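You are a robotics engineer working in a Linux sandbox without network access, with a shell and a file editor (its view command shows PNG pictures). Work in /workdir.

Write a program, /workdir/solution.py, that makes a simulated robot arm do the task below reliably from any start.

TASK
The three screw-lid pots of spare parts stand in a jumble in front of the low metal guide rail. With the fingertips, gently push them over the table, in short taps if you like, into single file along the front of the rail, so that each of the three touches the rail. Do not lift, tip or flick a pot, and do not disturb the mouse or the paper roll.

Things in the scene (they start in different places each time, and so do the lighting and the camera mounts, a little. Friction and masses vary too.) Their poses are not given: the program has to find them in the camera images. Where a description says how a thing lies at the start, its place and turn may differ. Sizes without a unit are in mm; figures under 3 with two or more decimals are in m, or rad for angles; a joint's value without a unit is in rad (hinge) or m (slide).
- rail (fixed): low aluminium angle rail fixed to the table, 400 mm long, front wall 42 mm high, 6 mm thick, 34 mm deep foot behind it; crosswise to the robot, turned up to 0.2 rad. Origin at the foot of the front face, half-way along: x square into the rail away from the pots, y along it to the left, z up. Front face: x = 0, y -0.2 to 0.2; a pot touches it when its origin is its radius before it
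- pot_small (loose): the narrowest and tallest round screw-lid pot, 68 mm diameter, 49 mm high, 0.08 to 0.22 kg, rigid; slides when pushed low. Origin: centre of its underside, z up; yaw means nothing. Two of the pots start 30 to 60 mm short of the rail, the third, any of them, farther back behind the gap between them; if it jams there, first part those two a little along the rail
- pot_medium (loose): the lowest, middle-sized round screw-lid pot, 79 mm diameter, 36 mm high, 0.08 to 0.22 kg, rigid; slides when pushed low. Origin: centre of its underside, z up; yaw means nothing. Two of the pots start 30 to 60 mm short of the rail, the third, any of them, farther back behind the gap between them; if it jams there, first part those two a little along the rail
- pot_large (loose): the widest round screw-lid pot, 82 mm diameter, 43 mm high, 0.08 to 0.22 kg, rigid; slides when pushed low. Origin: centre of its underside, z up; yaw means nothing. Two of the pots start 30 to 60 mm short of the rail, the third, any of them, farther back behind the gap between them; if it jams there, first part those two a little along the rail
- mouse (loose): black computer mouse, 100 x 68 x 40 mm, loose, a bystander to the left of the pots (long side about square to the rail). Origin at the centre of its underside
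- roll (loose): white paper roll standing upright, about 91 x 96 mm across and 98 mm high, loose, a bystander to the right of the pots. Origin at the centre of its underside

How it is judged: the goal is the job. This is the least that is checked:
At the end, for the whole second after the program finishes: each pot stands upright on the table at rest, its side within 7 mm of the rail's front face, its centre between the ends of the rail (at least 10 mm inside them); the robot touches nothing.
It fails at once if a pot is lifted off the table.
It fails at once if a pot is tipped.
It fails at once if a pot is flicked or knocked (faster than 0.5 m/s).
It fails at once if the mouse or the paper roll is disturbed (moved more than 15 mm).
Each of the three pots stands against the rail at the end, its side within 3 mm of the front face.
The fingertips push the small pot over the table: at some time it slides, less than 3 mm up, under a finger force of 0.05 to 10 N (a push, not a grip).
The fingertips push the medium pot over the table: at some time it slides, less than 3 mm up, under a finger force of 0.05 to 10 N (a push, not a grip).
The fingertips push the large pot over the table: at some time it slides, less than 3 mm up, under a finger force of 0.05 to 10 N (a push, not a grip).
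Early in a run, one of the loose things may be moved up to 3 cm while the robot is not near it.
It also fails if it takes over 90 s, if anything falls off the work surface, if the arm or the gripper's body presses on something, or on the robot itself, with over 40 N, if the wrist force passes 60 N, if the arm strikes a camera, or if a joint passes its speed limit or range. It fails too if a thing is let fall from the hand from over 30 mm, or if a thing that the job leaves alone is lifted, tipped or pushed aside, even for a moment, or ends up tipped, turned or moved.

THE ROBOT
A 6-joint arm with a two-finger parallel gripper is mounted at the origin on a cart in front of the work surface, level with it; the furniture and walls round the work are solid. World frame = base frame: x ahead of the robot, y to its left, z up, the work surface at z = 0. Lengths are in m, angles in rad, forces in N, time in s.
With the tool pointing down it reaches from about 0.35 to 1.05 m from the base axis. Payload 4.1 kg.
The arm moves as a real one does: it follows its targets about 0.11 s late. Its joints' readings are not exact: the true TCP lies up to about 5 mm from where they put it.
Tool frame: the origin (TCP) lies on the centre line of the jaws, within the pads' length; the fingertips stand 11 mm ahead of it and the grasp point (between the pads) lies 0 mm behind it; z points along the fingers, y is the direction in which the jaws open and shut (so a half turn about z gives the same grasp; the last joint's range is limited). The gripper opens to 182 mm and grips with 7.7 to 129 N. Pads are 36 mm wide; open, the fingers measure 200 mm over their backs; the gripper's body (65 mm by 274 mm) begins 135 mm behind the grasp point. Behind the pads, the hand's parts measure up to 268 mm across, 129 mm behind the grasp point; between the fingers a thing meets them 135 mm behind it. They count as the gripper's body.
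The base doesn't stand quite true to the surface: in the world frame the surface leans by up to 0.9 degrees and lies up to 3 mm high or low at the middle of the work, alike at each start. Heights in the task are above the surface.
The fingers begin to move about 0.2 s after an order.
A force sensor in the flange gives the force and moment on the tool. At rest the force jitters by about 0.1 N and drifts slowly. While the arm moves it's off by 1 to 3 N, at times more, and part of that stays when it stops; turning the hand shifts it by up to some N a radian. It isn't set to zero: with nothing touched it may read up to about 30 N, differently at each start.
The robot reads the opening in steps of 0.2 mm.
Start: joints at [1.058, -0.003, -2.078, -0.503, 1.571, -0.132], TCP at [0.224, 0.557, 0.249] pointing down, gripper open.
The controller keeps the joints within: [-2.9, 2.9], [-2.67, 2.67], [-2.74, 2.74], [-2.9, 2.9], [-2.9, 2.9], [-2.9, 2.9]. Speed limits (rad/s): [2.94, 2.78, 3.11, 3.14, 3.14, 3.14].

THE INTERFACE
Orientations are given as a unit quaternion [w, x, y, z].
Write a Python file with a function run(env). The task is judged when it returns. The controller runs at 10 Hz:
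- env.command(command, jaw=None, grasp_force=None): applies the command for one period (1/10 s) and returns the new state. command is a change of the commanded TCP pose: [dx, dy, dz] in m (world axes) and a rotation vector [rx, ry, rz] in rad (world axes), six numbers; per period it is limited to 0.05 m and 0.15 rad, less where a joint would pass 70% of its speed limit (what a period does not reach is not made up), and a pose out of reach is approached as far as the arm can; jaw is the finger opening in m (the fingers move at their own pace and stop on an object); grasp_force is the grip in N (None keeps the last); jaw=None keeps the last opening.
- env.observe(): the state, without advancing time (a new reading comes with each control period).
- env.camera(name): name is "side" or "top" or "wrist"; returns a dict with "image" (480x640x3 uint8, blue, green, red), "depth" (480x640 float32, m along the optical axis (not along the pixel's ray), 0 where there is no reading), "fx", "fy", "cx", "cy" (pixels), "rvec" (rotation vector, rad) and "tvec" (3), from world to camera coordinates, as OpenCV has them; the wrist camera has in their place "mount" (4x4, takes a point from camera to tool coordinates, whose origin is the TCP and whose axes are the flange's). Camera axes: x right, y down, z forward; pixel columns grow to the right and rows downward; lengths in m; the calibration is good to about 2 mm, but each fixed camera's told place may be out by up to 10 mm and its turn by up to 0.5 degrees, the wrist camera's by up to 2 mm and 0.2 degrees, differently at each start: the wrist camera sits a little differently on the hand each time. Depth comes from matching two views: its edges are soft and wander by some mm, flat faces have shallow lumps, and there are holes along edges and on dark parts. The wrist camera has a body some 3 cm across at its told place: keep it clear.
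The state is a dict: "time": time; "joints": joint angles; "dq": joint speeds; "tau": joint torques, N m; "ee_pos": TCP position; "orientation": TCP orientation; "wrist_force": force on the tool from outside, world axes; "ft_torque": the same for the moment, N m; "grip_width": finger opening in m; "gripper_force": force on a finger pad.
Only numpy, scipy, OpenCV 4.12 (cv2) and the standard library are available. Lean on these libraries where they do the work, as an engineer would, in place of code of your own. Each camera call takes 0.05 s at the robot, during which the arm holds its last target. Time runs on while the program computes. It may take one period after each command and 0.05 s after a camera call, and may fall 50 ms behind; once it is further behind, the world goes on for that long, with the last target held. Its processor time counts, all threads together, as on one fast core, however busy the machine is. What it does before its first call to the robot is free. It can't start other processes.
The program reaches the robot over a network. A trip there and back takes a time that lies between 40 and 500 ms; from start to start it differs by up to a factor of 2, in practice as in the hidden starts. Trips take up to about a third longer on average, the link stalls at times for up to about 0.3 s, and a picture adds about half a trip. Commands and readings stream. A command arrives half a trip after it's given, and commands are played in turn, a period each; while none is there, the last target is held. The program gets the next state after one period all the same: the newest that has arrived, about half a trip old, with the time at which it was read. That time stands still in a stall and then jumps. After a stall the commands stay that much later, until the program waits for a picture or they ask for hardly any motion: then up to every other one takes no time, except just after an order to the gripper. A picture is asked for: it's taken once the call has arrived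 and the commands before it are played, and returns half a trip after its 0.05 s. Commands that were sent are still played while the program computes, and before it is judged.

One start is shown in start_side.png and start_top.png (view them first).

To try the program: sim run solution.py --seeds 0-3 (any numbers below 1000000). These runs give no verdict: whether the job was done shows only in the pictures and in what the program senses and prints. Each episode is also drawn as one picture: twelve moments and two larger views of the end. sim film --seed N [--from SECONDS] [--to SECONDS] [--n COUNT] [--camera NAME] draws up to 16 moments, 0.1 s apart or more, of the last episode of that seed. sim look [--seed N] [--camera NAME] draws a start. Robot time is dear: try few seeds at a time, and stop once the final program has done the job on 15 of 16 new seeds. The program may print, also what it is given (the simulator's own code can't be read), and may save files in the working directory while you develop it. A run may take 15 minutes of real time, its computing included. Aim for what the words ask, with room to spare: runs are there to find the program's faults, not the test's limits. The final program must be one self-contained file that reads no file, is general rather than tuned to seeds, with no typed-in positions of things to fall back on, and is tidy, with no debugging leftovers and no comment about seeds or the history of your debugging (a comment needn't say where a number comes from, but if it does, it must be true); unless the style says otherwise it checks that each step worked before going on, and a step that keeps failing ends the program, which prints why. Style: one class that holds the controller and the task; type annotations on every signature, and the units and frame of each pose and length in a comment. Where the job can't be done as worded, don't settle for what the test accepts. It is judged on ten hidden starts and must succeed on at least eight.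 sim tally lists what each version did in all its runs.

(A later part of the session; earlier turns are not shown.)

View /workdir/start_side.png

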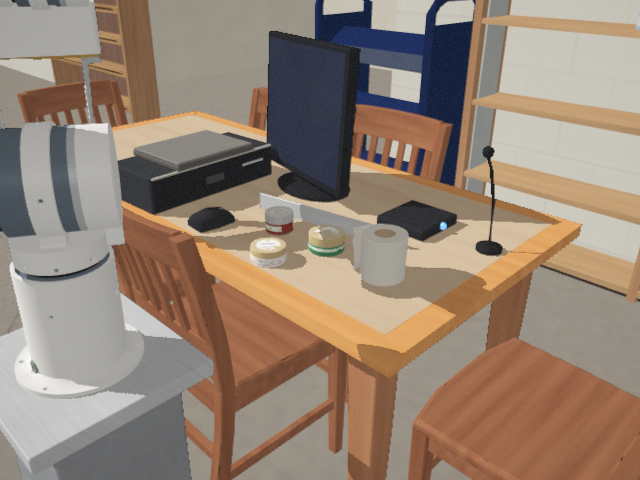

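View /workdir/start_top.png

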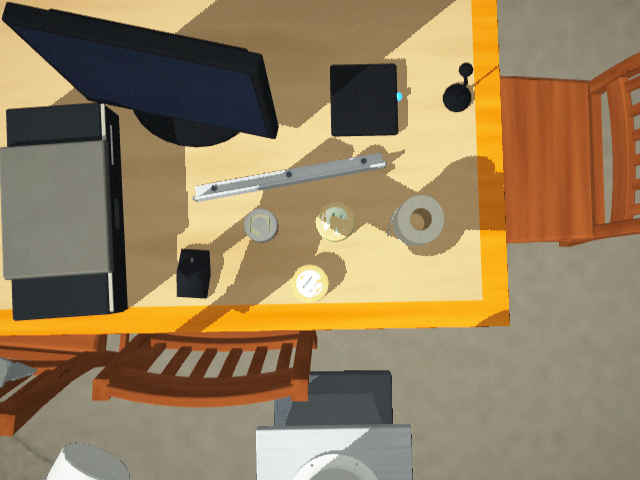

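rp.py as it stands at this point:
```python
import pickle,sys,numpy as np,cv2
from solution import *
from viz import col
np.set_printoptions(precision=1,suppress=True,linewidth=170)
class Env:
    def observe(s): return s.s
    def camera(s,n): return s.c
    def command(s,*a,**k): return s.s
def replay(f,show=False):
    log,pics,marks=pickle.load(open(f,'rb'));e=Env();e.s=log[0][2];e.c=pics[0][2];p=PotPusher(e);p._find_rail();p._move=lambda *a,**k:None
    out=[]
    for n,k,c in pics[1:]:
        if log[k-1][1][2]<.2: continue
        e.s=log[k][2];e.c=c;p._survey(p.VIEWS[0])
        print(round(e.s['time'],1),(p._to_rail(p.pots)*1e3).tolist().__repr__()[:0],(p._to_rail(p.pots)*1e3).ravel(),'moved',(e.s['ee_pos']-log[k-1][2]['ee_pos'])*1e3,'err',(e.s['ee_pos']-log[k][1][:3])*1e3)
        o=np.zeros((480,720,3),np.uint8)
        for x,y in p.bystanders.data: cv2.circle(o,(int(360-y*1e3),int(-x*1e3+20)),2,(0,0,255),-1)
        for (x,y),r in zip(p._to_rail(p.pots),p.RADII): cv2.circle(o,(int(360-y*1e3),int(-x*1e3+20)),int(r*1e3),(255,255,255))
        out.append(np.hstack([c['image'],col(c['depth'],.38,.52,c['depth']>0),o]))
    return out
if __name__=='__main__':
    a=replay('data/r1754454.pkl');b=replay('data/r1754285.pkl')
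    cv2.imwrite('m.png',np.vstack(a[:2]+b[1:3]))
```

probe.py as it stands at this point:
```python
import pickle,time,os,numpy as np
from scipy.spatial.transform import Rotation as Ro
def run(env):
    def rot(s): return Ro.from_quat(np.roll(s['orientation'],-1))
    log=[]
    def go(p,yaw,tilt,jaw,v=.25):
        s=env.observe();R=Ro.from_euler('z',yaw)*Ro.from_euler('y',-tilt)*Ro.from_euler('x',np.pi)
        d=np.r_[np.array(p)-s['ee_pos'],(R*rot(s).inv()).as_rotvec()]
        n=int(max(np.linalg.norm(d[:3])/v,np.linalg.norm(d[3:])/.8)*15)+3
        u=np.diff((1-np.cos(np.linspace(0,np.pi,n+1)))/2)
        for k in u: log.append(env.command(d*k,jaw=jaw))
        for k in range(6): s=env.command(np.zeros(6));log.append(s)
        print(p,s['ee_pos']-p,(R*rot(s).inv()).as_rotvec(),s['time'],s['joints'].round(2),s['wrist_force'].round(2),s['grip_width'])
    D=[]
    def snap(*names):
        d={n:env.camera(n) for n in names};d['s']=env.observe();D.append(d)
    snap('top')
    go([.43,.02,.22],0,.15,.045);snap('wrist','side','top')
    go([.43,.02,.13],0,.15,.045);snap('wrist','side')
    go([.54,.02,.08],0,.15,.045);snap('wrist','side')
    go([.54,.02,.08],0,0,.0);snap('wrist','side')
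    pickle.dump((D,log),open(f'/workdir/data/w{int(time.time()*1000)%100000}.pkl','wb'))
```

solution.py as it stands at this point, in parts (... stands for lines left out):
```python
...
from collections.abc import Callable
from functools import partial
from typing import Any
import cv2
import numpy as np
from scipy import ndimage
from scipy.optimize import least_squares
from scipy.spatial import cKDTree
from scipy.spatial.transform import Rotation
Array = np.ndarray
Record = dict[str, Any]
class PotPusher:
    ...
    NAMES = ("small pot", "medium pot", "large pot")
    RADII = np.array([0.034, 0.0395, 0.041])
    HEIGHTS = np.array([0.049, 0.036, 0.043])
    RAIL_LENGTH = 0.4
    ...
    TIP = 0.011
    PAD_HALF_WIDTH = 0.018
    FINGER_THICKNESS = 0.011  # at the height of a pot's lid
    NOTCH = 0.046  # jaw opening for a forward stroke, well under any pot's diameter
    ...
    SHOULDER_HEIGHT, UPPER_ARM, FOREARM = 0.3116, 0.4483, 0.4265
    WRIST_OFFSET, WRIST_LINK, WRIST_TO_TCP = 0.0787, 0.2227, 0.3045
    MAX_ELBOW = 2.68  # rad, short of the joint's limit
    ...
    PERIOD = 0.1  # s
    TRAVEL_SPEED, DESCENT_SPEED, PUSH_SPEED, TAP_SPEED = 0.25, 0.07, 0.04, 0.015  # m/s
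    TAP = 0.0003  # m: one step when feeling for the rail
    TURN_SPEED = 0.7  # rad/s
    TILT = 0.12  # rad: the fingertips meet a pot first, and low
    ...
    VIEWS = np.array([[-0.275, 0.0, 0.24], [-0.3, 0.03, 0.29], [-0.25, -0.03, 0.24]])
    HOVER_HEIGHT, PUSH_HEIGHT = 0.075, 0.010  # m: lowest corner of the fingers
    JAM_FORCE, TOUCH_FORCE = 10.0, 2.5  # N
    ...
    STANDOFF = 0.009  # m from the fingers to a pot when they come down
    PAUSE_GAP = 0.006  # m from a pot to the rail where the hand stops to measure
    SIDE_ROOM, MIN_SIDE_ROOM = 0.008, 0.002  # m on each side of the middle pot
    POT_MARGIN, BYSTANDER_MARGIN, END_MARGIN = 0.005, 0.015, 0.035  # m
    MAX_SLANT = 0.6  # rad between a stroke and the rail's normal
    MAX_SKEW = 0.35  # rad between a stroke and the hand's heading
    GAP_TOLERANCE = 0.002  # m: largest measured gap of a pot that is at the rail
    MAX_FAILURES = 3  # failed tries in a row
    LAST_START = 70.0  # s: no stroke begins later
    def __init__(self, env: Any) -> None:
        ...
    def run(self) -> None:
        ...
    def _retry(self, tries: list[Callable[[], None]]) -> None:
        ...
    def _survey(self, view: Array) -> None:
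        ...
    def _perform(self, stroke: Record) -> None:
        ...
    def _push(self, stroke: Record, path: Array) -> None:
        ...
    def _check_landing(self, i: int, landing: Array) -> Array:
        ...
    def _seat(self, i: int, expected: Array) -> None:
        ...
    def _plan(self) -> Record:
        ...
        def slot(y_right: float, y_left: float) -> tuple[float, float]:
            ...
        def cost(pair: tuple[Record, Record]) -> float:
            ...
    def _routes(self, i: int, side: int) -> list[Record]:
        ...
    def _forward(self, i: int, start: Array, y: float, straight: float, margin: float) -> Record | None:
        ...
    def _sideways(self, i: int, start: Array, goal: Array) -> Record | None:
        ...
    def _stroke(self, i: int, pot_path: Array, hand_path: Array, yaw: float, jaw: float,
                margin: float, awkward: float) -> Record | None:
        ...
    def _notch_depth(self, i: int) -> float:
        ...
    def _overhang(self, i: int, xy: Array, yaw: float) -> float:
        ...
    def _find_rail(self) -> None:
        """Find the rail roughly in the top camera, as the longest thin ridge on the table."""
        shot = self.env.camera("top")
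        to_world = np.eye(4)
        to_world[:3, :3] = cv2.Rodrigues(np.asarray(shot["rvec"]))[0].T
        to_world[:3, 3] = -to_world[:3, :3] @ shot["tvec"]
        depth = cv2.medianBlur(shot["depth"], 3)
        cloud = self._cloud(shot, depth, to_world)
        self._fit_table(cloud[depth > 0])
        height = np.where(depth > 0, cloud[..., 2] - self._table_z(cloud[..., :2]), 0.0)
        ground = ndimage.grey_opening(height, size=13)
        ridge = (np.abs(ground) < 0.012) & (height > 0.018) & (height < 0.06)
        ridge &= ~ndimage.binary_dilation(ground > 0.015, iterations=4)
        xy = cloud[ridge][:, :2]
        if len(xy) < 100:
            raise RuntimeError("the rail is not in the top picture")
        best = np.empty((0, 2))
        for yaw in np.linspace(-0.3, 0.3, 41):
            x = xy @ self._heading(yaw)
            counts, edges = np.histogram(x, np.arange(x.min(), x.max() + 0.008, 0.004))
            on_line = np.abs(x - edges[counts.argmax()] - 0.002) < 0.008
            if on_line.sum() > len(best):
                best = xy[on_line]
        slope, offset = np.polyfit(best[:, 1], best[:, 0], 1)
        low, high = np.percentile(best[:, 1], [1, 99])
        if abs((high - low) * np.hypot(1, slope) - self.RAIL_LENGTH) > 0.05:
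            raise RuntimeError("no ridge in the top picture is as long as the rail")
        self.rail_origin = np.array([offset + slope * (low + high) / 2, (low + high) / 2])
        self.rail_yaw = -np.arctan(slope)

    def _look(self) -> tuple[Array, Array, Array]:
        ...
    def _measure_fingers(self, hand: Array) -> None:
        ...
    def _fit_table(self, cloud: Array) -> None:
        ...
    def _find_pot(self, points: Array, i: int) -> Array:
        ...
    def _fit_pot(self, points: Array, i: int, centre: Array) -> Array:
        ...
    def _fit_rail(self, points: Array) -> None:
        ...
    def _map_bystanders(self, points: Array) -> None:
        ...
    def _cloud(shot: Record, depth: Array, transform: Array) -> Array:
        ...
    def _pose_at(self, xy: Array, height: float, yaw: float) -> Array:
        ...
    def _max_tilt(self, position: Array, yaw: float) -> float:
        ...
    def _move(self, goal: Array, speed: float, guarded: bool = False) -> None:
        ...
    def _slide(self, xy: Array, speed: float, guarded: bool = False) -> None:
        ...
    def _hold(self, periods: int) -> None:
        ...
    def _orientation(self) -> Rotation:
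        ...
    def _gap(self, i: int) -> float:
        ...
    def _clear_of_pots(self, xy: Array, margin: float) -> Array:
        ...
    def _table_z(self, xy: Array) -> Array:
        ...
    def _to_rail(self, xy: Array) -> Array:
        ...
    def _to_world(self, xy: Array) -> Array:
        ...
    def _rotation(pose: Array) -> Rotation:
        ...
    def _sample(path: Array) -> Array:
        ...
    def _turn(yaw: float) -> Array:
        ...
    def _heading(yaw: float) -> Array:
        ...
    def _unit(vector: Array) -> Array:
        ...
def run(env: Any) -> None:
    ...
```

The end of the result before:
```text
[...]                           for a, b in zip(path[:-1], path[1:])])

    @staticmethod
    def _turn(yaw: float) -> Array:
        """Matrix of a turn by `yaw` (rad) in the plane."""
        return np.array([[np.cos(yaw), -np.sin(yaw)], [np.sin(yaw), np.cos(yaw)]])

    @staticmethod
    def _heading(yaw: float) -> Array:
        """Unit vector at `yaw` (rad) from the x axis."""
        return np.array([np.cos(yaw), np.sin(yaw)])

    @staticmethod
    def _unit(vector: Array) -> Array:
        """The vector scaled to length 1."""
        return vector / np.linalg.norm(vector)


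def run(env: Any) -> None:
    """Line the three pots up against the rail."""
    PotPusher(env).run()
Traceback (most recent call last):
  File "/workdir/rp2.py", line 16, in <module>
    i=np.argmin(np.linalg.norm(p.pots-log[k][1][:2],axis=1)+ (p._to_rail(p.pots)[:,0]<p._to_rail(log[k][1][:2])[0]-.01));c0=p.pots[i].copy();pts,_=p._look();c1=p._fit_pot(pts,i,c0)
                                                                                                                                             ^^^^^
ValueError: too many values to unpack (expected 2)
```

```bash
cd /workdir; cat > rp4.py <<'E'
from rp import *
import glob,solution
fl=cv2.filter2D;sc=[]
def spy(*a,**k):
    s=fl(*a,**k);t=s.copy();i,j=np.unravel_index(s.argmax(),s.shape);t[max(i-20,0):i+20,max(j-20,0):j+20]=-1;sc.append((s.max(),t.max()));return s
cv2.filter2D=spy;cnt=[]
for f in sorted(glob.glob('data/r*.pkl')):
    log,pics,marks=pickle.load(open(f,'rb'));e=Env();e.s=log[0][2];e.c=pics[0][2];p=PotPusher(e);p._find_rail();p._move=lambda *a,**k:None
    for n,k,c in pics[1:]:
        e.s=log[k][2];e.c=c;z=log[k-1][1][2]
        if z>.2: p._survey(p.VIEWS[0])
        elif z>.06:
            pts,solid,_=p._look();t=pts[solid&(pts[:,2]>.015),:2];t=t[np.linalg.norm(t-log[k][1][:2],axis=1)<.1]
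            t=p._to_rail(t[p._clear_of_pots(t,.007)]);cnt.append(int(((t[:,0]<-.008)&(p.bystanders.query(t)[0]>.01)).sum()))
sc=np.array(sc);print('true min',sc[:,0].min(),'false max',sc[:,1].max(),'unmapped',cnt)
E
python3 rp4.py; md5sum solution.py; sim run solution.py --seeds 100-103
```

```text
true min 0.9685534 false max 0.33962262 unmapped [0, 0, 0, 0, 0, 0, 0, 0, 0, 0, 0, 0, 0, 0, 0, 0, 0, 0, 0, 0, 0, 0, 0, 0, 0, 0, 0]
7713e246f8870f6a8869cec00c9d64d3  solution.py
seed 100: ran (46.82 s)
  peaks (forces smoothed over 0.04 s; joint_speed as a share of its limit): {'wrist_N': 5.22, 'joint_speed': 0.34}
  printed:
    Done at 45.3 s. Measured gaps to the rail: small pot 0.4 mm, medium pot 1.4 mm, large pot 0.8 mm
seed 101: ran (47.39 s)
  peaks (forces smoothed over 0.04 s; joint_speed as a share of its limit): {'wrist_N': 4.77, 'joint_speed': 0.36}
  printed:
    Trying again: no ridge in the top picture is as long as the rail
    Done at 45.9 s. Measured gaps to the rail: small pot 0.6 mm, medium pot 0.3 mm, large pot 0.2 mm
seed 102: ran (47.3 s)
  peaks (forces smoothed over 0.04 s; joint_speed as a share of its limit): {'wrist_N': 8.01, 'joint_speed': 0.36}
  printed:
    Trying again: no ridge in the top picture is as long as the rail
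    Done at 45.9 s. Measured gaps to the rail: small pot 0.7 mm, medium pot 0.3 mm, large pot 0.2 mm
seed 103: ran (51.48 s)
  peaks (forces smoothed over 0.04 s; joint_speed as a share of its limit): {'wrist_N': 6.54, 'joint_speed': 0.42}
  printed:
    Done at 49.8 s. Measured gaps to the rail: small pot 0.8 mm, medium pot 0.4 mm, large pot 0.6 mm
seed 100 drawn, picture: /workdir/pics/film_16_100.png
seed 101 drawn, picture: /workdir/pics/film_16_101.png
seed 102 drawn, picture: /workdir/pics/film_16_102.png
seed 103 drawn, picture: /workdir/pics/film_16_103.png
4 run
```

```bash
cd /workdir; cat > probe.py <<'E'
import pickle,time,os
def run(env):
    d={'s':env.observe(),'tops':[env.camera('top') for _ in range(4)]}
    pickle.dump(d,open(f'/workdir/data/t{time.time_ns()%10**10}.pkl','wb'))
E
sim run probe.py --seeds 100-105 | tail -1
cat > rp5.py <<'E'
from rp import *
import glob,solution
shots=[]
for f in sorted(glob.glob('data/t*.pkl')): d=pickle.load(open(f,'rb'));shots+=[(f,c) for c in d['tops']]
for f in sorted(glob.glob('data/p*.pkl')): x=pickle.load(open(f,'rb'));shots+=[(f,x['top']),(f,x['top2'])]
for f in sorted(glob.glob('data/r*.pkl')): shots.append((f,pickle.load(open(f,'rb'))[1][0][2]))
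pf=np.polyfit;B=[]
def spy(a,b,n): B.append(np.sort(a));return pf(a,b,n)
np.polyfit=spy
for f,c in shots:
    e=Env();e.s=d['s'];e.c=c;p=PotPusher(e)
    try: p._find_rail();r=f'{p.rail_origin*1e3} {p.rail_yaw:.3f}'
    except RuntimeError as x: r='FAIL'
    y=B[-1];g=np.diff(y);print(f[-10:],r,len(y),np.percentile(y,[0,1,99,100])*1e3,'gaps',[(round(y[i]*1e3),round(g[i]*1e3),int(i)) for i in np.where(g>.015)[0]])
E
python3 rp5.py
```

```text
6 run
036915.pkl [683.   11.4] -0.188 1012 [-192.9 -185.9  208.6  665.6] gaps [(211, 448, 1005)]
036915.pkl [682.3  11.1] -0.193 978 [-192.3 -185.3  207.4  664.7] gaps [(211, 452, 974)]
036915.pkl [681.6   9.4] -0.180 967 [-190.2 -185.6  204.3  424.7] gaps [(209, 216, 965)]
036915.pkl [681.5  10.4] -0.176 1040 [-190.3 -185.4  206.2  424.9] gaps [(209, 215, 1033)]
806637.pkl FAIL 1000 [-213.6 -205.6  436.4  439.7] gaps [(192, 242, 970)]
806637.pkl [685.7 -10.7] 0.035 973 [-215.6 -208.1  186.7  191.6] gaps []
806637.pkl [685.4  -8.4] 0.044 973 [-213.4 -205.2  188.5  193.7] gaps []
806637.pkl [685.1  -8.8] 0.029 955 [-214.9 -205.9  188.3  193.5] gaps []
594014.pkl FAIL 1085 [-240.4 -234.1  446.1  446.7] gaps [(165, 279, 1040)]
594014.pkl [692.6 -35.2] -0.085 1045 [-240.3 -232.7  162.3  448.1] gaps [(165, 282, 1040)]
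594014.pkl [693.3 -37.8] -0.082 1034 [-239.9 -234.2  158.7  163.1] gaps []
594014.pkl [693.  -37.5] -0.083 1006 [-242.5 -237.4  162.5  702. ] gaps [(166, 536, 1002)]
896129.pkl [647.8 129. ] -0.001 931 [-72.1 -67.5 325.5 331.4] gaps []
896129.pkl [647.7 129.7] -0.005 966 [-71.9 -65.9 325.2 331.1] gaps []
896129.pkl [648.2 130.3] -0.005 1019 [-71.9 -65.1 325.6 333.9] gaps []
896129.pkl [647.9 131.2] -0.005 957 [-72.  -66.4 328.8 335.3] gaps []
508223.pkl [676.4  45.3] -0.151 1124 [-156.4 -150.2  240.8  246.4] gaps []
508223.pkl [676.2  46. ] -0.154 1039 [-158.6 -148.6  240.6  246.2] gaps []
508223.pkl [675.6  44.2] -0.146 1100 [-156.3 -149.8  238.2  246.5] gaps []
508223.pkl [676.4  47.2] -0.155 1087 [-152.1 -146.   240.4  246.6] gaps []
326705.pkl [652.5  13.5] 0.144 966 [-187.5 -181.9  208.8  215.8] gaps []
326705.pkl [651.7  14.5] 0.150 959 [-187.5 -181.1  210.1  217.8] gaps []
326705.pkl FAIL 980 [-189.9 -181.5  449.1  450.9] gaps [(218, 230, 962)]
326705.pkl [653.   11.4] 0.158 934 [-189.9 -185.3  208.1  214.7] gaps []
_48154.pkl [667.9   4.3] 0.185 979 [-198.3 -190.   198.7  203.1] gaps []
_48154.pkl [667.2   3.2] 0.182 966 [-198.2 -192.7  199.1  204.9] gaps []
_48453.pkl [688.   65.5] 0.032 1027 [-140.6 -134.   265.1  270.2] gaps []
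_48453.pkl [687.4  67.9] 0.033 1028 [-136.3 -131.   266.9  272.8] gaps []
_48591.pkl [662.1   5.4] -0.166 1018 [-194.7 -190.2  201.1  207. ] gaps []
_48591.pkl [662.4   6.8] -0.162 1007 [-196.9 -191.4  204.9  209.6] gaps []
_50154.pkl [680.3 -46.8] -0.207 1049 [-246.9 -241.1  147.5  306.6] gaps [(153, 152, 1045)]
_50154.pkl [679.9 -46.1] -0.201 1139 [-247.3 -240.8  148.6  152.8] gaps []
706944.pkl [688.   65.5] 0.032 1027 [-140.6 -134.   265.1  270.2] gaps []
724247.pkl [685.4  43.2] -0.088 940 [-161.3 -154.2  240.6  695.1] gaps [(246, 449, 938)]
724888.pkl [654.2   0.5] -0.047 1016 [-203.8 -198.   198.9  435.3] gaps [(204, 231, 1014)]
726431.pkl [676.8 -52.3] -0.185 1065 [-248.8 -242.1  137.4  142.9] gaps []
754285.pkl [667.9   4.3] 0.185 979 [-198.3 -190.   198.7  203.1] gaps []
754454.pkl [662.1   5.4] -0.166 1018 [-194.7 -190.2  201.1  207. ] gaps []
804528.pkl [685.4  43.2] -0.088 940 [-161.3 -154.2  240.6  695.1] gaps [(246, 449, 938)]
```

```bash
cd /workdir; python3 - <<'E'
s=open('solution.py').read()
def rep(a,b):
    global s
    assert s.count(a)==1,a
    s=s.replace(a,b)
rep("""        slope, offset = np.polyfit(best[:, 1], best[:, 0], 1)
""","""        # Other things' edges may lie on the same line: keep the fullest rail-long stretch.
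        best = best[np.argsort(best[:, 1])]
        ends = np.searchsorted(best[:, 1], best[:, 1] + self.RAIL_LENGTH + 0.02)
        first = np.argmax(ends - np.arange(len(best)))
        best = best[first:ends[first]]
        slope, offset = np.polyfit(best[:, 1], best[:, 0], 1)
""")
open('solution.py','w').write(s)
E
python3 rp5.py | awk '{print}' | cut -c1-110; md5sum solution.py
```

View /workdir/pics/film_16_103.png

```text
036915.pkl [682.8  10.2] -0.186 1006 [-192.9 -185.9  206.3  211. ] gaps []
036915.pkl [682.1  10.2] -0.192 975 [-192.3 -185.4  205.7  211.4] gaps []
036915.pkl [681.6   9.3] -0.180 966 [-190.2 -185.6  204.2  208.8] gaps []
036915.pkl [681.3   9. ] -0.177 1034 [-190.3 -185.4  203.4  209.2] gaps []
806637.pkl [686.1  -9.5] 0.032 971 [-213.6 -205.7  186.6  191.7] gaps []
806637.pkl [685.7 -10.7] 0.035 973 [-215.6 -208.1  186.7  191.6] gaps []
806637.pkl [685.4  -8.4] 0.044 973 [-213.4 -205.2  188.5  193.7] gaps []
806637.pkl [685.1  -8.8] 0.029 955 [-214.9 -205.9  188.3  193.5] gaps []
594014.pkl [693.3 -37.4] -0.083 1041 [-240.4 -234.5  159.6  165.4] gaps []
594014.pkl [692.5 -36.1] -0.084 1041 [-240.3 -232.8  160.6  165.5] gaps []
594014.pkl [693.3 -37.8] -0.082 1034 [-239.9 -234.2  158.7  163.1] gaps []
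594014.pkl [693.  -38.5] -0.085 1003 [-242.5 -237.4  160.5  165.5] gaps []
896129.pkl [647.8 129. ] -0.001 931 [-72.1 -67.5 325.5 331.4] gaps []
896129.pkl [647.7 129.7] -0.005 966 [-71.9 -65.9 325.2 331.1] gaps []
896129.pkl [648.2 130.3] -0.005 1019 [-71.9 -65.1 325.6 333.9] gaps []
896129.pkl [647.9 131.2] -0.005 957 [-72.  -66.4 328.8 335.3] gaps []
508223.pkl [676.4  45.3] -0.151 1124 [-156.4 -150.2  240.8  246.4] gaps []
508223.pkl [676.2  46. ] -0.154 1039 [-158.6 -148.6  240.6  246.2] gaps []
508223.pkl [675.6  44.2] -0.146 1100 [-156.3 -149.8  238.2  246.5] gaps []
508223.pkl [676.4  47.2] -0.155 1087 [-152.1 -146.   240.4  246.6] gaps []
326705.pkl [652.5  13.5] 0.144 966 [-187.5 -181.9  208.8  215.8] gaps []
326705.pkl [651.7  14.5] 0.150 959 [-187.5 -181.1  210.1  217.8] gaps []
326705.pkl [652.1  15.1] 0.151 963 [-189.9 -181.5  211.7  217.8] gaps []
326705.pkl [653.   11.4] 0.158 934 [-189.9 -185.3  208.1  214.7] gaps []
_48154.pkl [667.9   4.3] 0.185 979 [-198.3 -190.   198.7  203.1] gaps []
_48154.pkl [667.2   3.2] 0.182 966 [-198.2 -192.7  199.1  204.9] gaps []
_48453.pkl [688.   65.5] 0.032 1027 [-140.6 -134.   265.1  270.2] gaps []
_48453.pkl [687.4  67.9] 0.033 1028 [-136.3 -131.   266.9  272.8] gaps []
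_48591.pkl [662.1   5.4] -0.166 1018 [-194.7 -190.2  201.1  207. ] gaps []
_48591.pkl [662.4   6.8] -0.162 1007 [-196.9 -191.4  204.9  209.6] gaps []
_50154.pkl [680.2 -47.5] -0.207 1046 [-246.9 -241.1  146.   152.7] gaps []
_50154.pkl [679.9 -46.1] -0.201 1139 [-247.3 -240.8  148.6  152.8] gaps []
706944.pkl [688.   65.5] 0.032 1027 [-140.6 -134.   265.1  270.2] gaps []
724247.pkl [685.4  43.1] -0.088 939 [-161.3 -154.2  240.5  246.1] gaps []
724888.pkl [654.2   0.4] -0.047 1015 [-203.8 -198.   198.8  204.4] gaps []
726431.pkl [676.8 -52.3] -0.185 1065 [-248.8 -242.1  137.4  142.9] gaps []
754285.pkl [667.9   4.3] 0.185 979 [-198.3 -190.   198.7  203.1] gaps []
754454.pkl [662.1   5.4] -0.166 1018 [-194.7 -190.2  201.1  207. ] gaps []
804528.pkl [685.4  43.1] -0.088 939 [-161.3 -154.2  240.5  246.1] gaps []
2200c4c4997ccff97e9c7d6c02bb7919  solution.py
```

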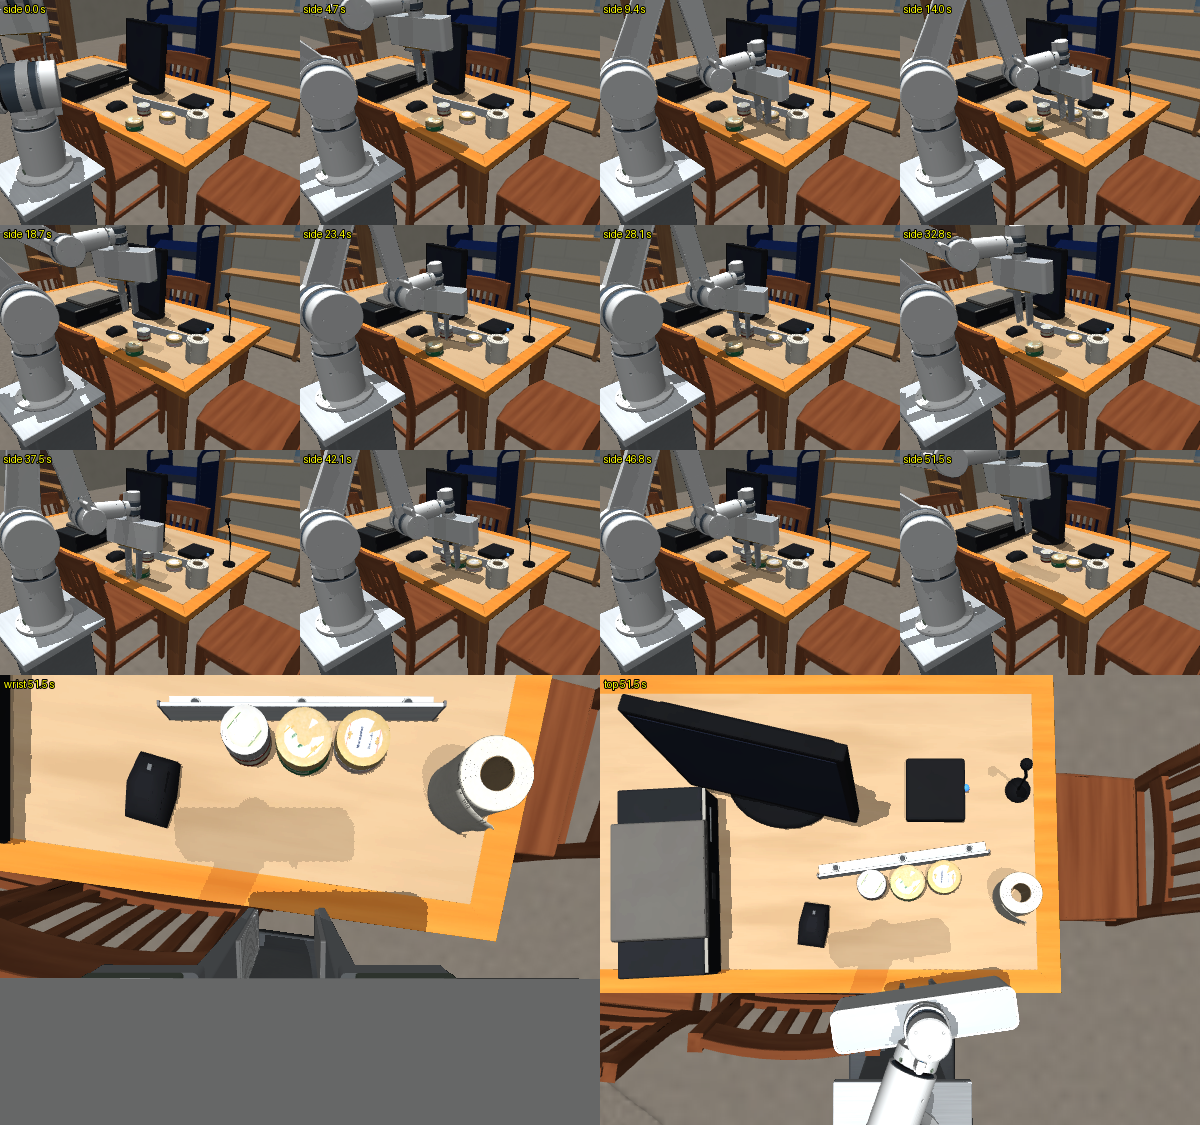

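```bash
cd /workdir; sim run solution.py --seeds 200-203; sim run solution.py --seeds 204-207
```

```text
seed 200: ran (49.63 s)
  peaks (forces smoothed over 0.04 s; joint_speed as a share of its limit): {'wrist_N': 4.45, 'joint_speed': 0.37}
  printed:
    Done at 48.1 s. Measured gaps to the rail: small pot 0.6 mm, medium pot 0.1 mm, large pot 0.4 mm
seed 201: ran (50.28 s, 0.06 s of it while the program computed)
  peaks (forces smoothed over 0.04 s; joint_speed as a share of its limit): {'wrist_N': 4.6, 'joint_speed': 0.38}
  printed:
    Done at 48.7 s. Measured gaps to the rail: small pot 0.6 mm, medium pot 0.4 mm, large pot 0.1 mm
seed 202: ran (47.54 s, 0.3 s of it while the program computed)
  peaks (forces smoothed over 0.04 s; joint_speed as a share of its limit): {'wrist_N': 6.13, 'joint_speed': 0.41}
  printed:
    Done at 46.1 s. Measured gaps to the rail: small pot 0.5 mm, medium pot 0.1 mm, large pot 0.4 mm
seed 203: ran (52.29 s)
  peaks (forces smoothed over 0.04 s; joint_speed as a share of its limit): {'wrist_N': 7.14, 'joint_speed': 0.38}
  printed:
    Done at 50.8 s. Measured gaps to the rail: small pot 0.5 mm, medium pot 0.3 mm, large pot 0.4 mm
seed 200 drawn, picture: /workdir/pics/film_26_200.png
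seed 201 drawn, picture: /workdir/pics/film_26_201.png
seed 202 drawn, picture: /workdir/pics/film_26_202.png
seed 203 drawn, picture: /workdir/pics/film_26_203.png
4 run
seed 204: ran (51.39 s)
  peaks (forces smoothed over 0.04 s; joint_speed as a share of its limit): {'wrist_N': 8.01, 'joint_speed': 0.38}
  printed:
    Done at 49.9 s. Measured gaps to the rail: small pot -0.0 mm, medium pot -0.1 mm, large pot 0.1 mm
seed 205: ran (50.35 s, 0.07 s of it while the program computed)
  peaks (forces smoothed over 0.04 s; joint_speed as a share of its limit): {'wrist_N': 4.66, 'joint_speed': 0.39}
  printed:
    Done at 48.8 s. Measured gaps to the rail: small pot 0.6 mm, medium pot -0.1 mm, large pot 0.5 mm
seed 206: ran (48.58 s)
  peaks (forces smoothed over 0.04 s; joint_speed as a share of its limit): {'wrist_N': 5.09, 'joint_speed': 0.42}
  printed:
    Done at 47.1 s. Measured gaps to the rail: small pot 0.4 mm, medium pot 0.5 mm, large pot -0.4 mm
seed 207: ran (48.3 s)
  peaks (forces smoothed over 0.04 s; joint_speed as a share of its limit): {'wrist_N': 9.94, 'joint_speed': 0.37}
  printed:
    Done at 46.8 s. Measured gaps to the rail: small pot 0.7 mm, medium pot 0.7 mm, large pot -0.1 mm
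seed 204 drawn, picture: /workdir/pics/film_30_204.png
seed 205 drawn, picture: /workdir/pics/film_30_205.png
seed 206 drawn, picture: /workdir/pics/film_30_206.png
seed 207 drawn, picture: /workdir/pics/film_30_207.png
4 run
```

```bash
cd /workdir; sim run solution.py --seeds 208-211; sim run solution.py --seeds 212-215
for s in $(seq 200 215); do sim look --seed $s --camera top; done > looks.txt
python3 - <<'E'
import cv2,glob,numpy as np
L=[l.split()[-1] for l in open('looks.txt')];T=[]
for s,l in zip(range(200,216),L):
    f=cv2.imread(glob.glob(f'pics/film_*_{s}.png')[0]);end=cv2.resize(f[675:,600:],(640,480));st=cv2.imread(l)
    a=cv2.addWeighted(st,.35,end,.65,0)[100:340,130:520];a=cv2.resize(a,None,fx=1.25,fy=1.25,interpolation=cv2.INTER_CUBIC);cv2.putText(a,str(s),(5,290),0,.8,(0,0,255),2);T.append(a)
cv2.imwrite('m.png',np.vstack([np.hstack(T[i:i+4]) for i in range(0,16,4)]))
E
```

View /workdir/m.png

```text
seed 208: ran (45.78 s, 0.05 s of it while the program computed)
  peaks (forces smoothed over 0.04 s; joint_speed as a share of its limit): {'wrist_N': 4.0, 'joint_speed': 0.37}
  printed:
    Done at 44.3 s. Measured gaps to the rail: small pot 0.8 mm, medium pot 0.9 mm, large pot 0.3 mm
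seed 209: ran (49.34 s, 0.07 s of it while the program computed)
  peaks (forces smoothed over 0.04 s; joint_speed as a share of its limit): {'wrist_N': 3.91, 'joint_speed': 0.37}
  printed:
    Done at 47.8 s. Measured gaps to the rail: small pot 0.5 mm, medium pot 0.8 mm, large pot 0.5 mm
seed 210: ran (46.28 s, 0.05 s of it while the program computed)
  peaks (forces smoothed over 0.04 s; joint_speed as a share of its limit): {'wrist_N': 5.95, 'joint_speed': 0.36}
  printed:
    Done at 44.8 s. Measured gaps to the rail: small pot 0.5 mm, medium pot 0.2 mm, large pot 0.4 mm
seed 211: ran (50.87 s, 0.07 s of it while the program computed)
  peaks (forces smoothed over 0.04 s; joint_speed as a share of its limit): {'wrist_N': 6.19, 'joint_speed': 0.4}
  printed:
    Done at 49.3 s. Measured gaps to the rail: small pot 0.9 mm, medium pot 1.0 mm, large pot 0.7 mm
seed 208 drawn, picture: /workdir/pics/film_34_208.png
seed 209 drawn, picture: /workdir/pics/film_34_209.png
seed 210 drawn, picture: /workdir/pics/film_34_210.png
seed 211 drawn, picture: /workdir/pics/film_34_211.png
4 run
seed 212: ran (47.96 s)
  peaks (forces smoothed over 0.04 s; joint_speed as a share of its limit): {'wrist_N': 4.62, 'joint_speed': 0.37}
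  printed:
    Done at 46.5 s. Measured gaps to the rail: small pot 0.4 mm, medium pot 0.1 mm, large pot 0.5 mm
seed 213: ran (49.11 s, 0.05 s of it while the program computed)
  peaks (forces smoothed over 0.04 s; joint_speed as a share of its limit): {'wrist_N': 6.05, 'joint_speed': 0.38}
  printed:
    Done at 47.6 s. Measured gaps to the rail: small pot 1.2 mm, medium pot 0.6 mm, large pot 0.0 mm
seed 214: ran (49.42 s, 0.06 s of it while the program computed)
  peaks (forces smoothed over 0.04 s; joint_speed as a share of its limit): {'wrist_N': 4.48, 'joint_speed': 0.39}
  printed:
    Done at 47.9 s. Measured gaps to the rail: small pot 0.4 mm, medium pot 0.6 mm, large pot 0.4 mm
seed 215: ran (47.07 s)
  peaks (forces smoothed over 0.04 s; joint_speed as a share of its limit): {'wrist_N': 7.88, 'joint_speed': 0.34}
  printed:
    Done at 45.6 s. Measured gaps to the rail: small pot 0.8 mm, medium pot 0.8 mm, large pot -0.1 mm
seed 212 drawn, picture: /workdir/pics/film_38_212.png
seed 213 drawn, picture: /workdir/pics/film_38_213.png
seed 214 drawn, picture: /workdir/pics/film_38_214.png
seed 215 drawn, picture: /workdir/pics/film_38_215.png
4 run
```

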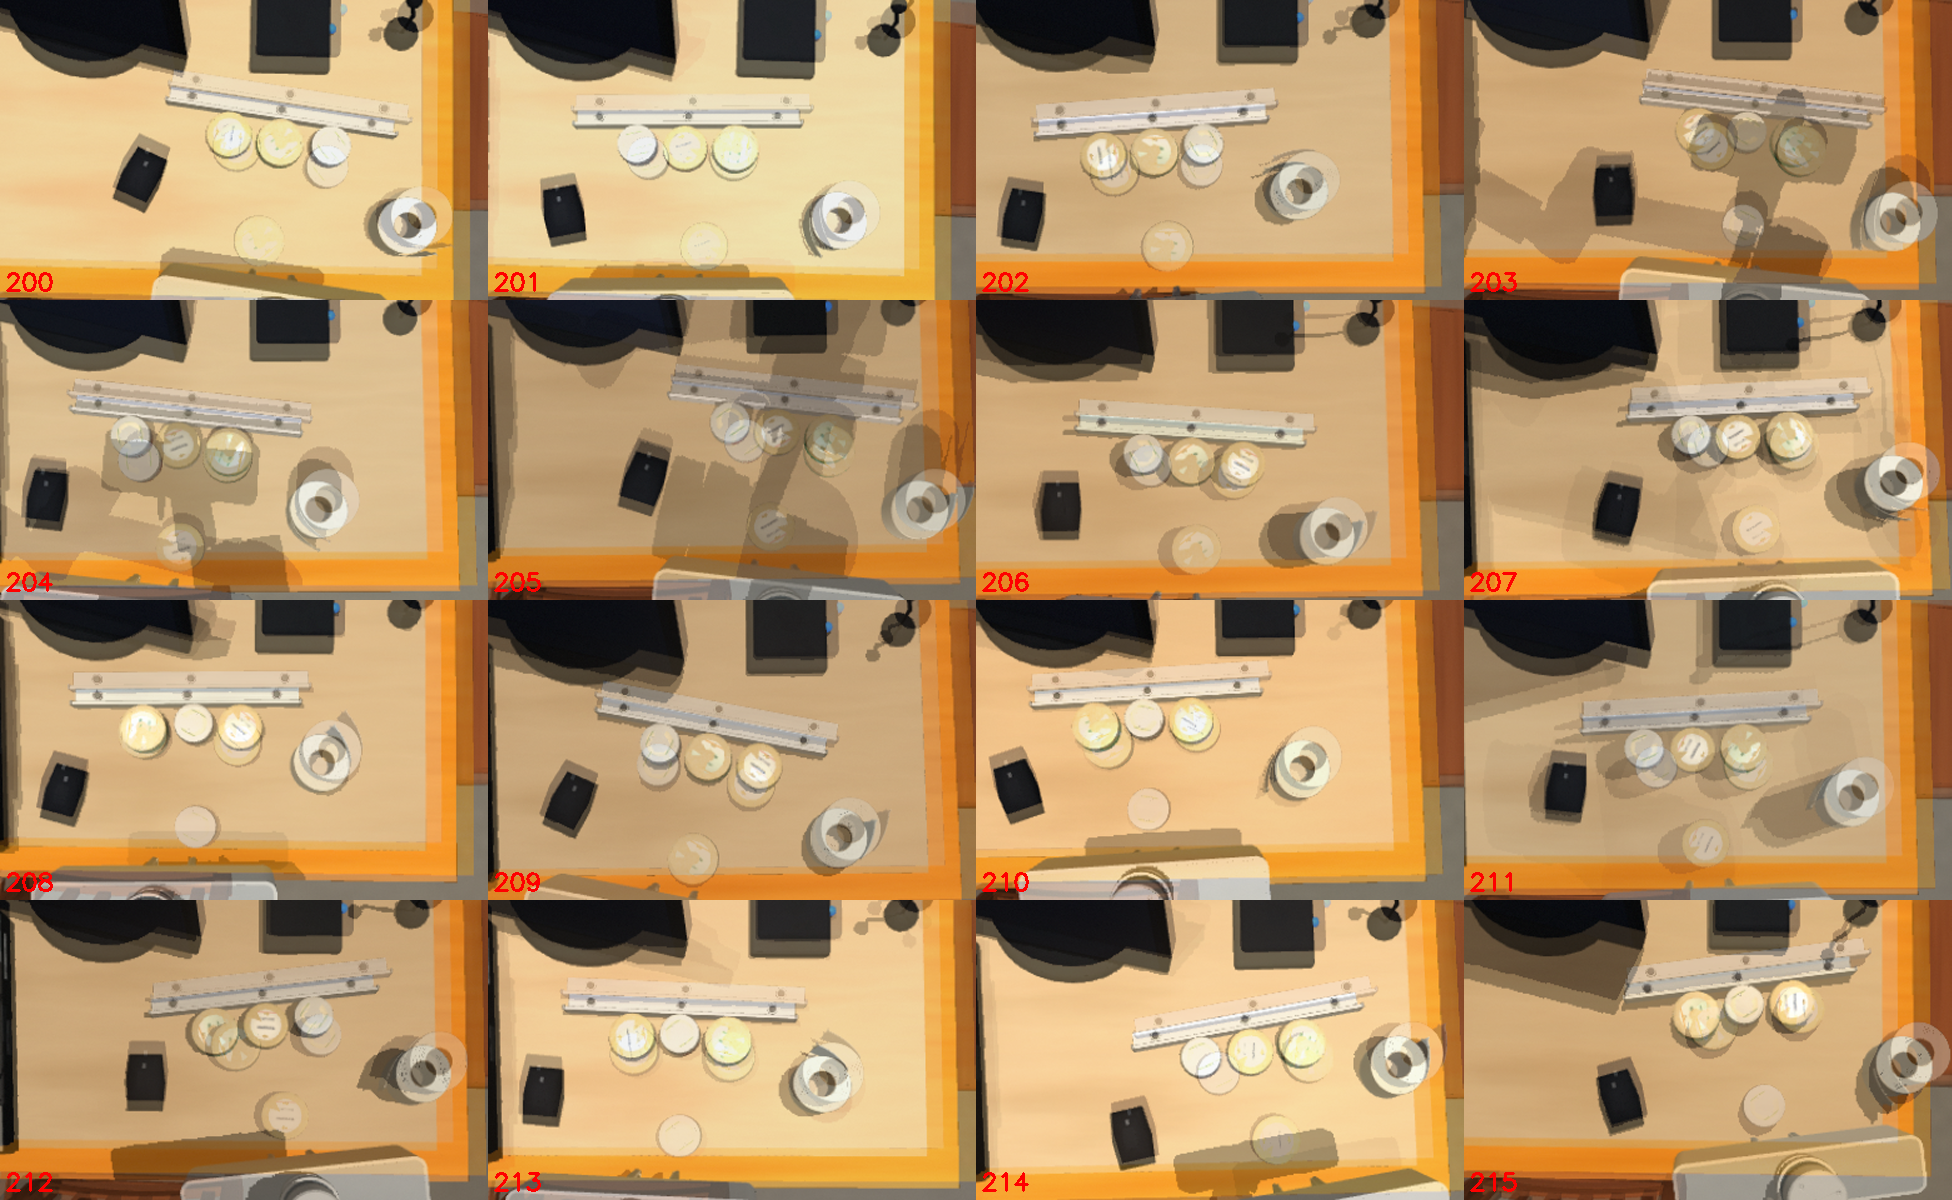

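```bash
cd /workdir; python3 - <<'E'
import cv2,glob,numpy as np
L=[l.split()[-1] for l in open('looks.txt')];T=[];sift=cv2.SIFT_create(contrastThreshold=.01)
for s,l in zip(range(200,216),L):
    f=cv2.imread(glob.glob(f'pics/film_*_{s}.png')[0]);end=cv2.resize(f[675:,600:],(640,480));st=cv2.imread(l)
    (k1,d1),(k2,d2)=[sift.detectAndCompute(x,None) for x in(end,st)]
    m=[a for a,b in cv2.BFMatcher().knnMatch(d1,d2,k=2) if a.distance<.75*b.distance]
    M,_=cv2.estimateAffine2D(np.float32([k1[a.queryIdx].pt for a in m]),np.float32([k2[a.trainIdx].pt for a in m]),ransacReprojThreshold=1.5)
    end=cv2.warpAffine(end,M,(640,480))
    a=cv2.addWeighted(st,.4,end,.6,0)[100:340,130:520];a=cv2.resize(a,None,fx=1.25,fy=1.25,interpolation=cv2.INTER_CUBIC);cv2.putText(a,str(s),(5,290),0,.8,(0,0,255),2);T.append(a)
cv2.imwrite('m.png',np.vstack([np.hstack(T[i:i+4]) for i in range(0,16,4)]))
E
sim tally; md5sum solution.py
```

View /workdir/m.png

```text
version 1, probe.py: 4 runs, on seeds 0-3; peak wrist force 0 N, highest fall 0 mm, largest shift of a thing to be left alone 0 mm
version 2, probe.py: 1 runs, on seeds 3; peak wrist force 2 N, highest fall 0 mm, largest shift of a thing to be left alone 0 mm
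version 3, dev.py: 1 runs, on seeds 3; peak wrist force 11 N, highest fall 0 mm, largest shift of a thing to be left alone 0 mm
version 4, dev.py: 3 runs, on seeds 4-6; peak wrist force 8 N, highest fall 0 mm, largest shift of a thing to be left alone 0 mm
version 5, dev2.py: 2 runs, on seeds 1-2; peak wrist force 9 N, highest fall 0 mm, largest shift of a thing to be left alone 0 mm
version 6, dev2.py: 1 runs, on seeds 5; peak wrist force 6 N, highest fall 0 mm, largest shift of a thing to be left alone 0 mm
version 7, solution.py: 4 runs, on seeds 100-103; peak wrist force 8 N, highest fall 0 mm, largest shift of a thing to be left alone 0 mm
version 8, probe.py: 6 runs, on seeds 100-105; peak wrist force 0 N, highest fall 0 mm, largest shift of a thing to be left alone 0 mm
version 9, solution.py as it stands: 16 runs, on seeds 200-215; peak wrist force 10 N, highest fall 0 mm, largest shift of a thing to be left alone 0 mm
2200c4c4997ccff97e9c7d6c02bb7919  solution.py
```

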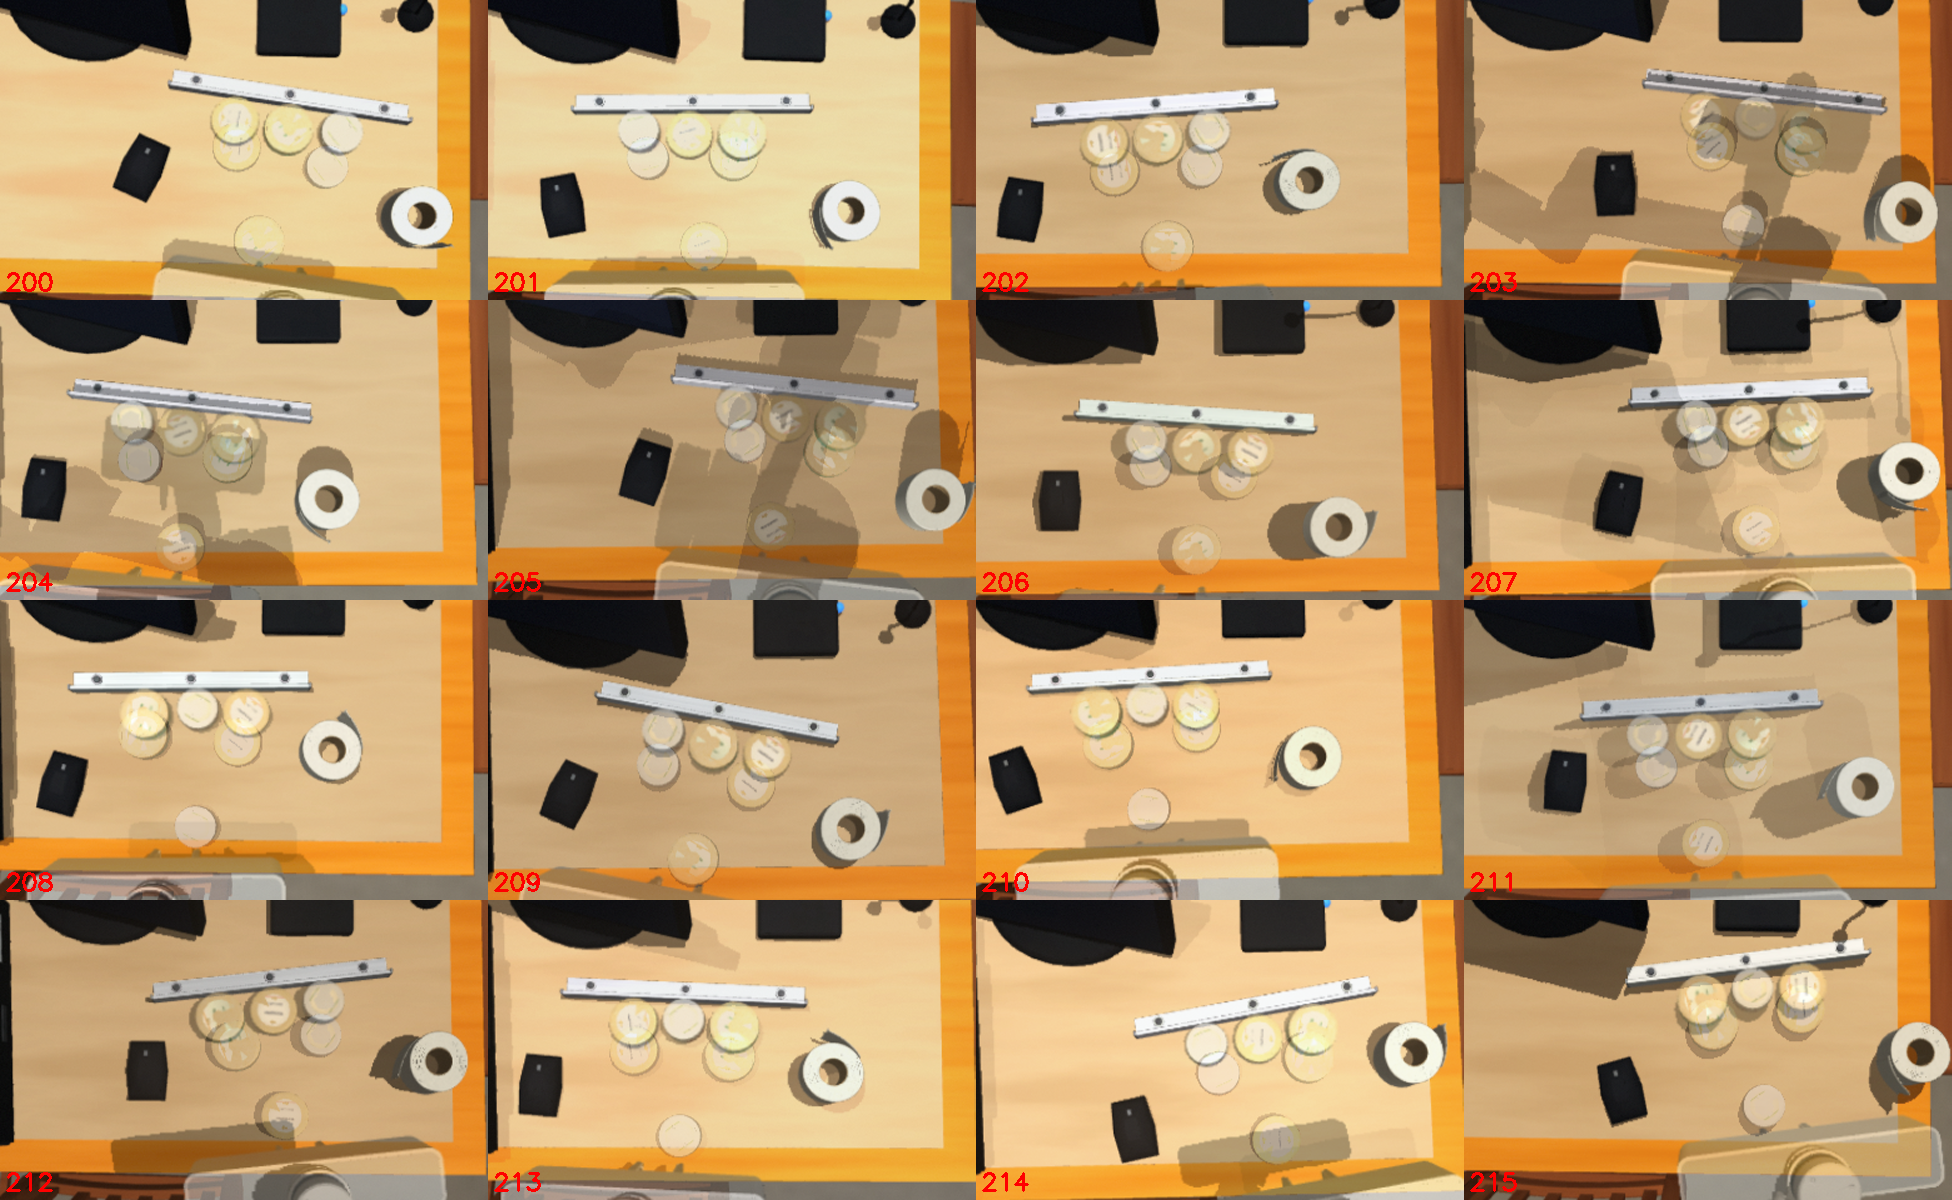

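```bash
cd /workdir; sim film --seed 213 --from 33 --to 39 --n 12 --camera side | tee f.txt; cp $(awk '{print $NF}' f.txt | tail -1) m.png
```

View /workdir/m.png

```text
picture: /workdir/pics/part_0_213.png
```

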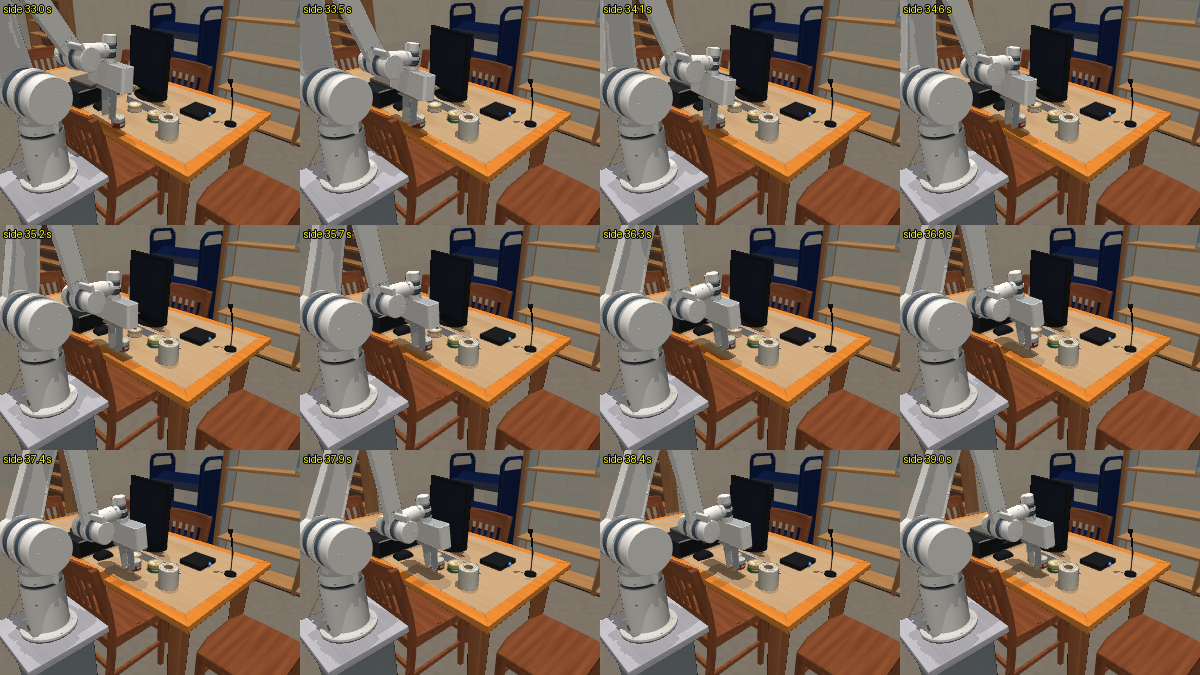

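```bash
cd /workdir; rm -rf data __pycache__ an.py an2.py dev.py dev2.py kin.py mc.py probe.py rp.py rp[2-5].py t1.py t2.py tail.py v2.py viz.py m.png h.png f.txt looks.txt; ls; md5sum solution.py
```

```text
pics
solution.py
start_side.png
start_top.png
2200c4c4997ccff97e9c7d6c02bb7919  solution.py
```

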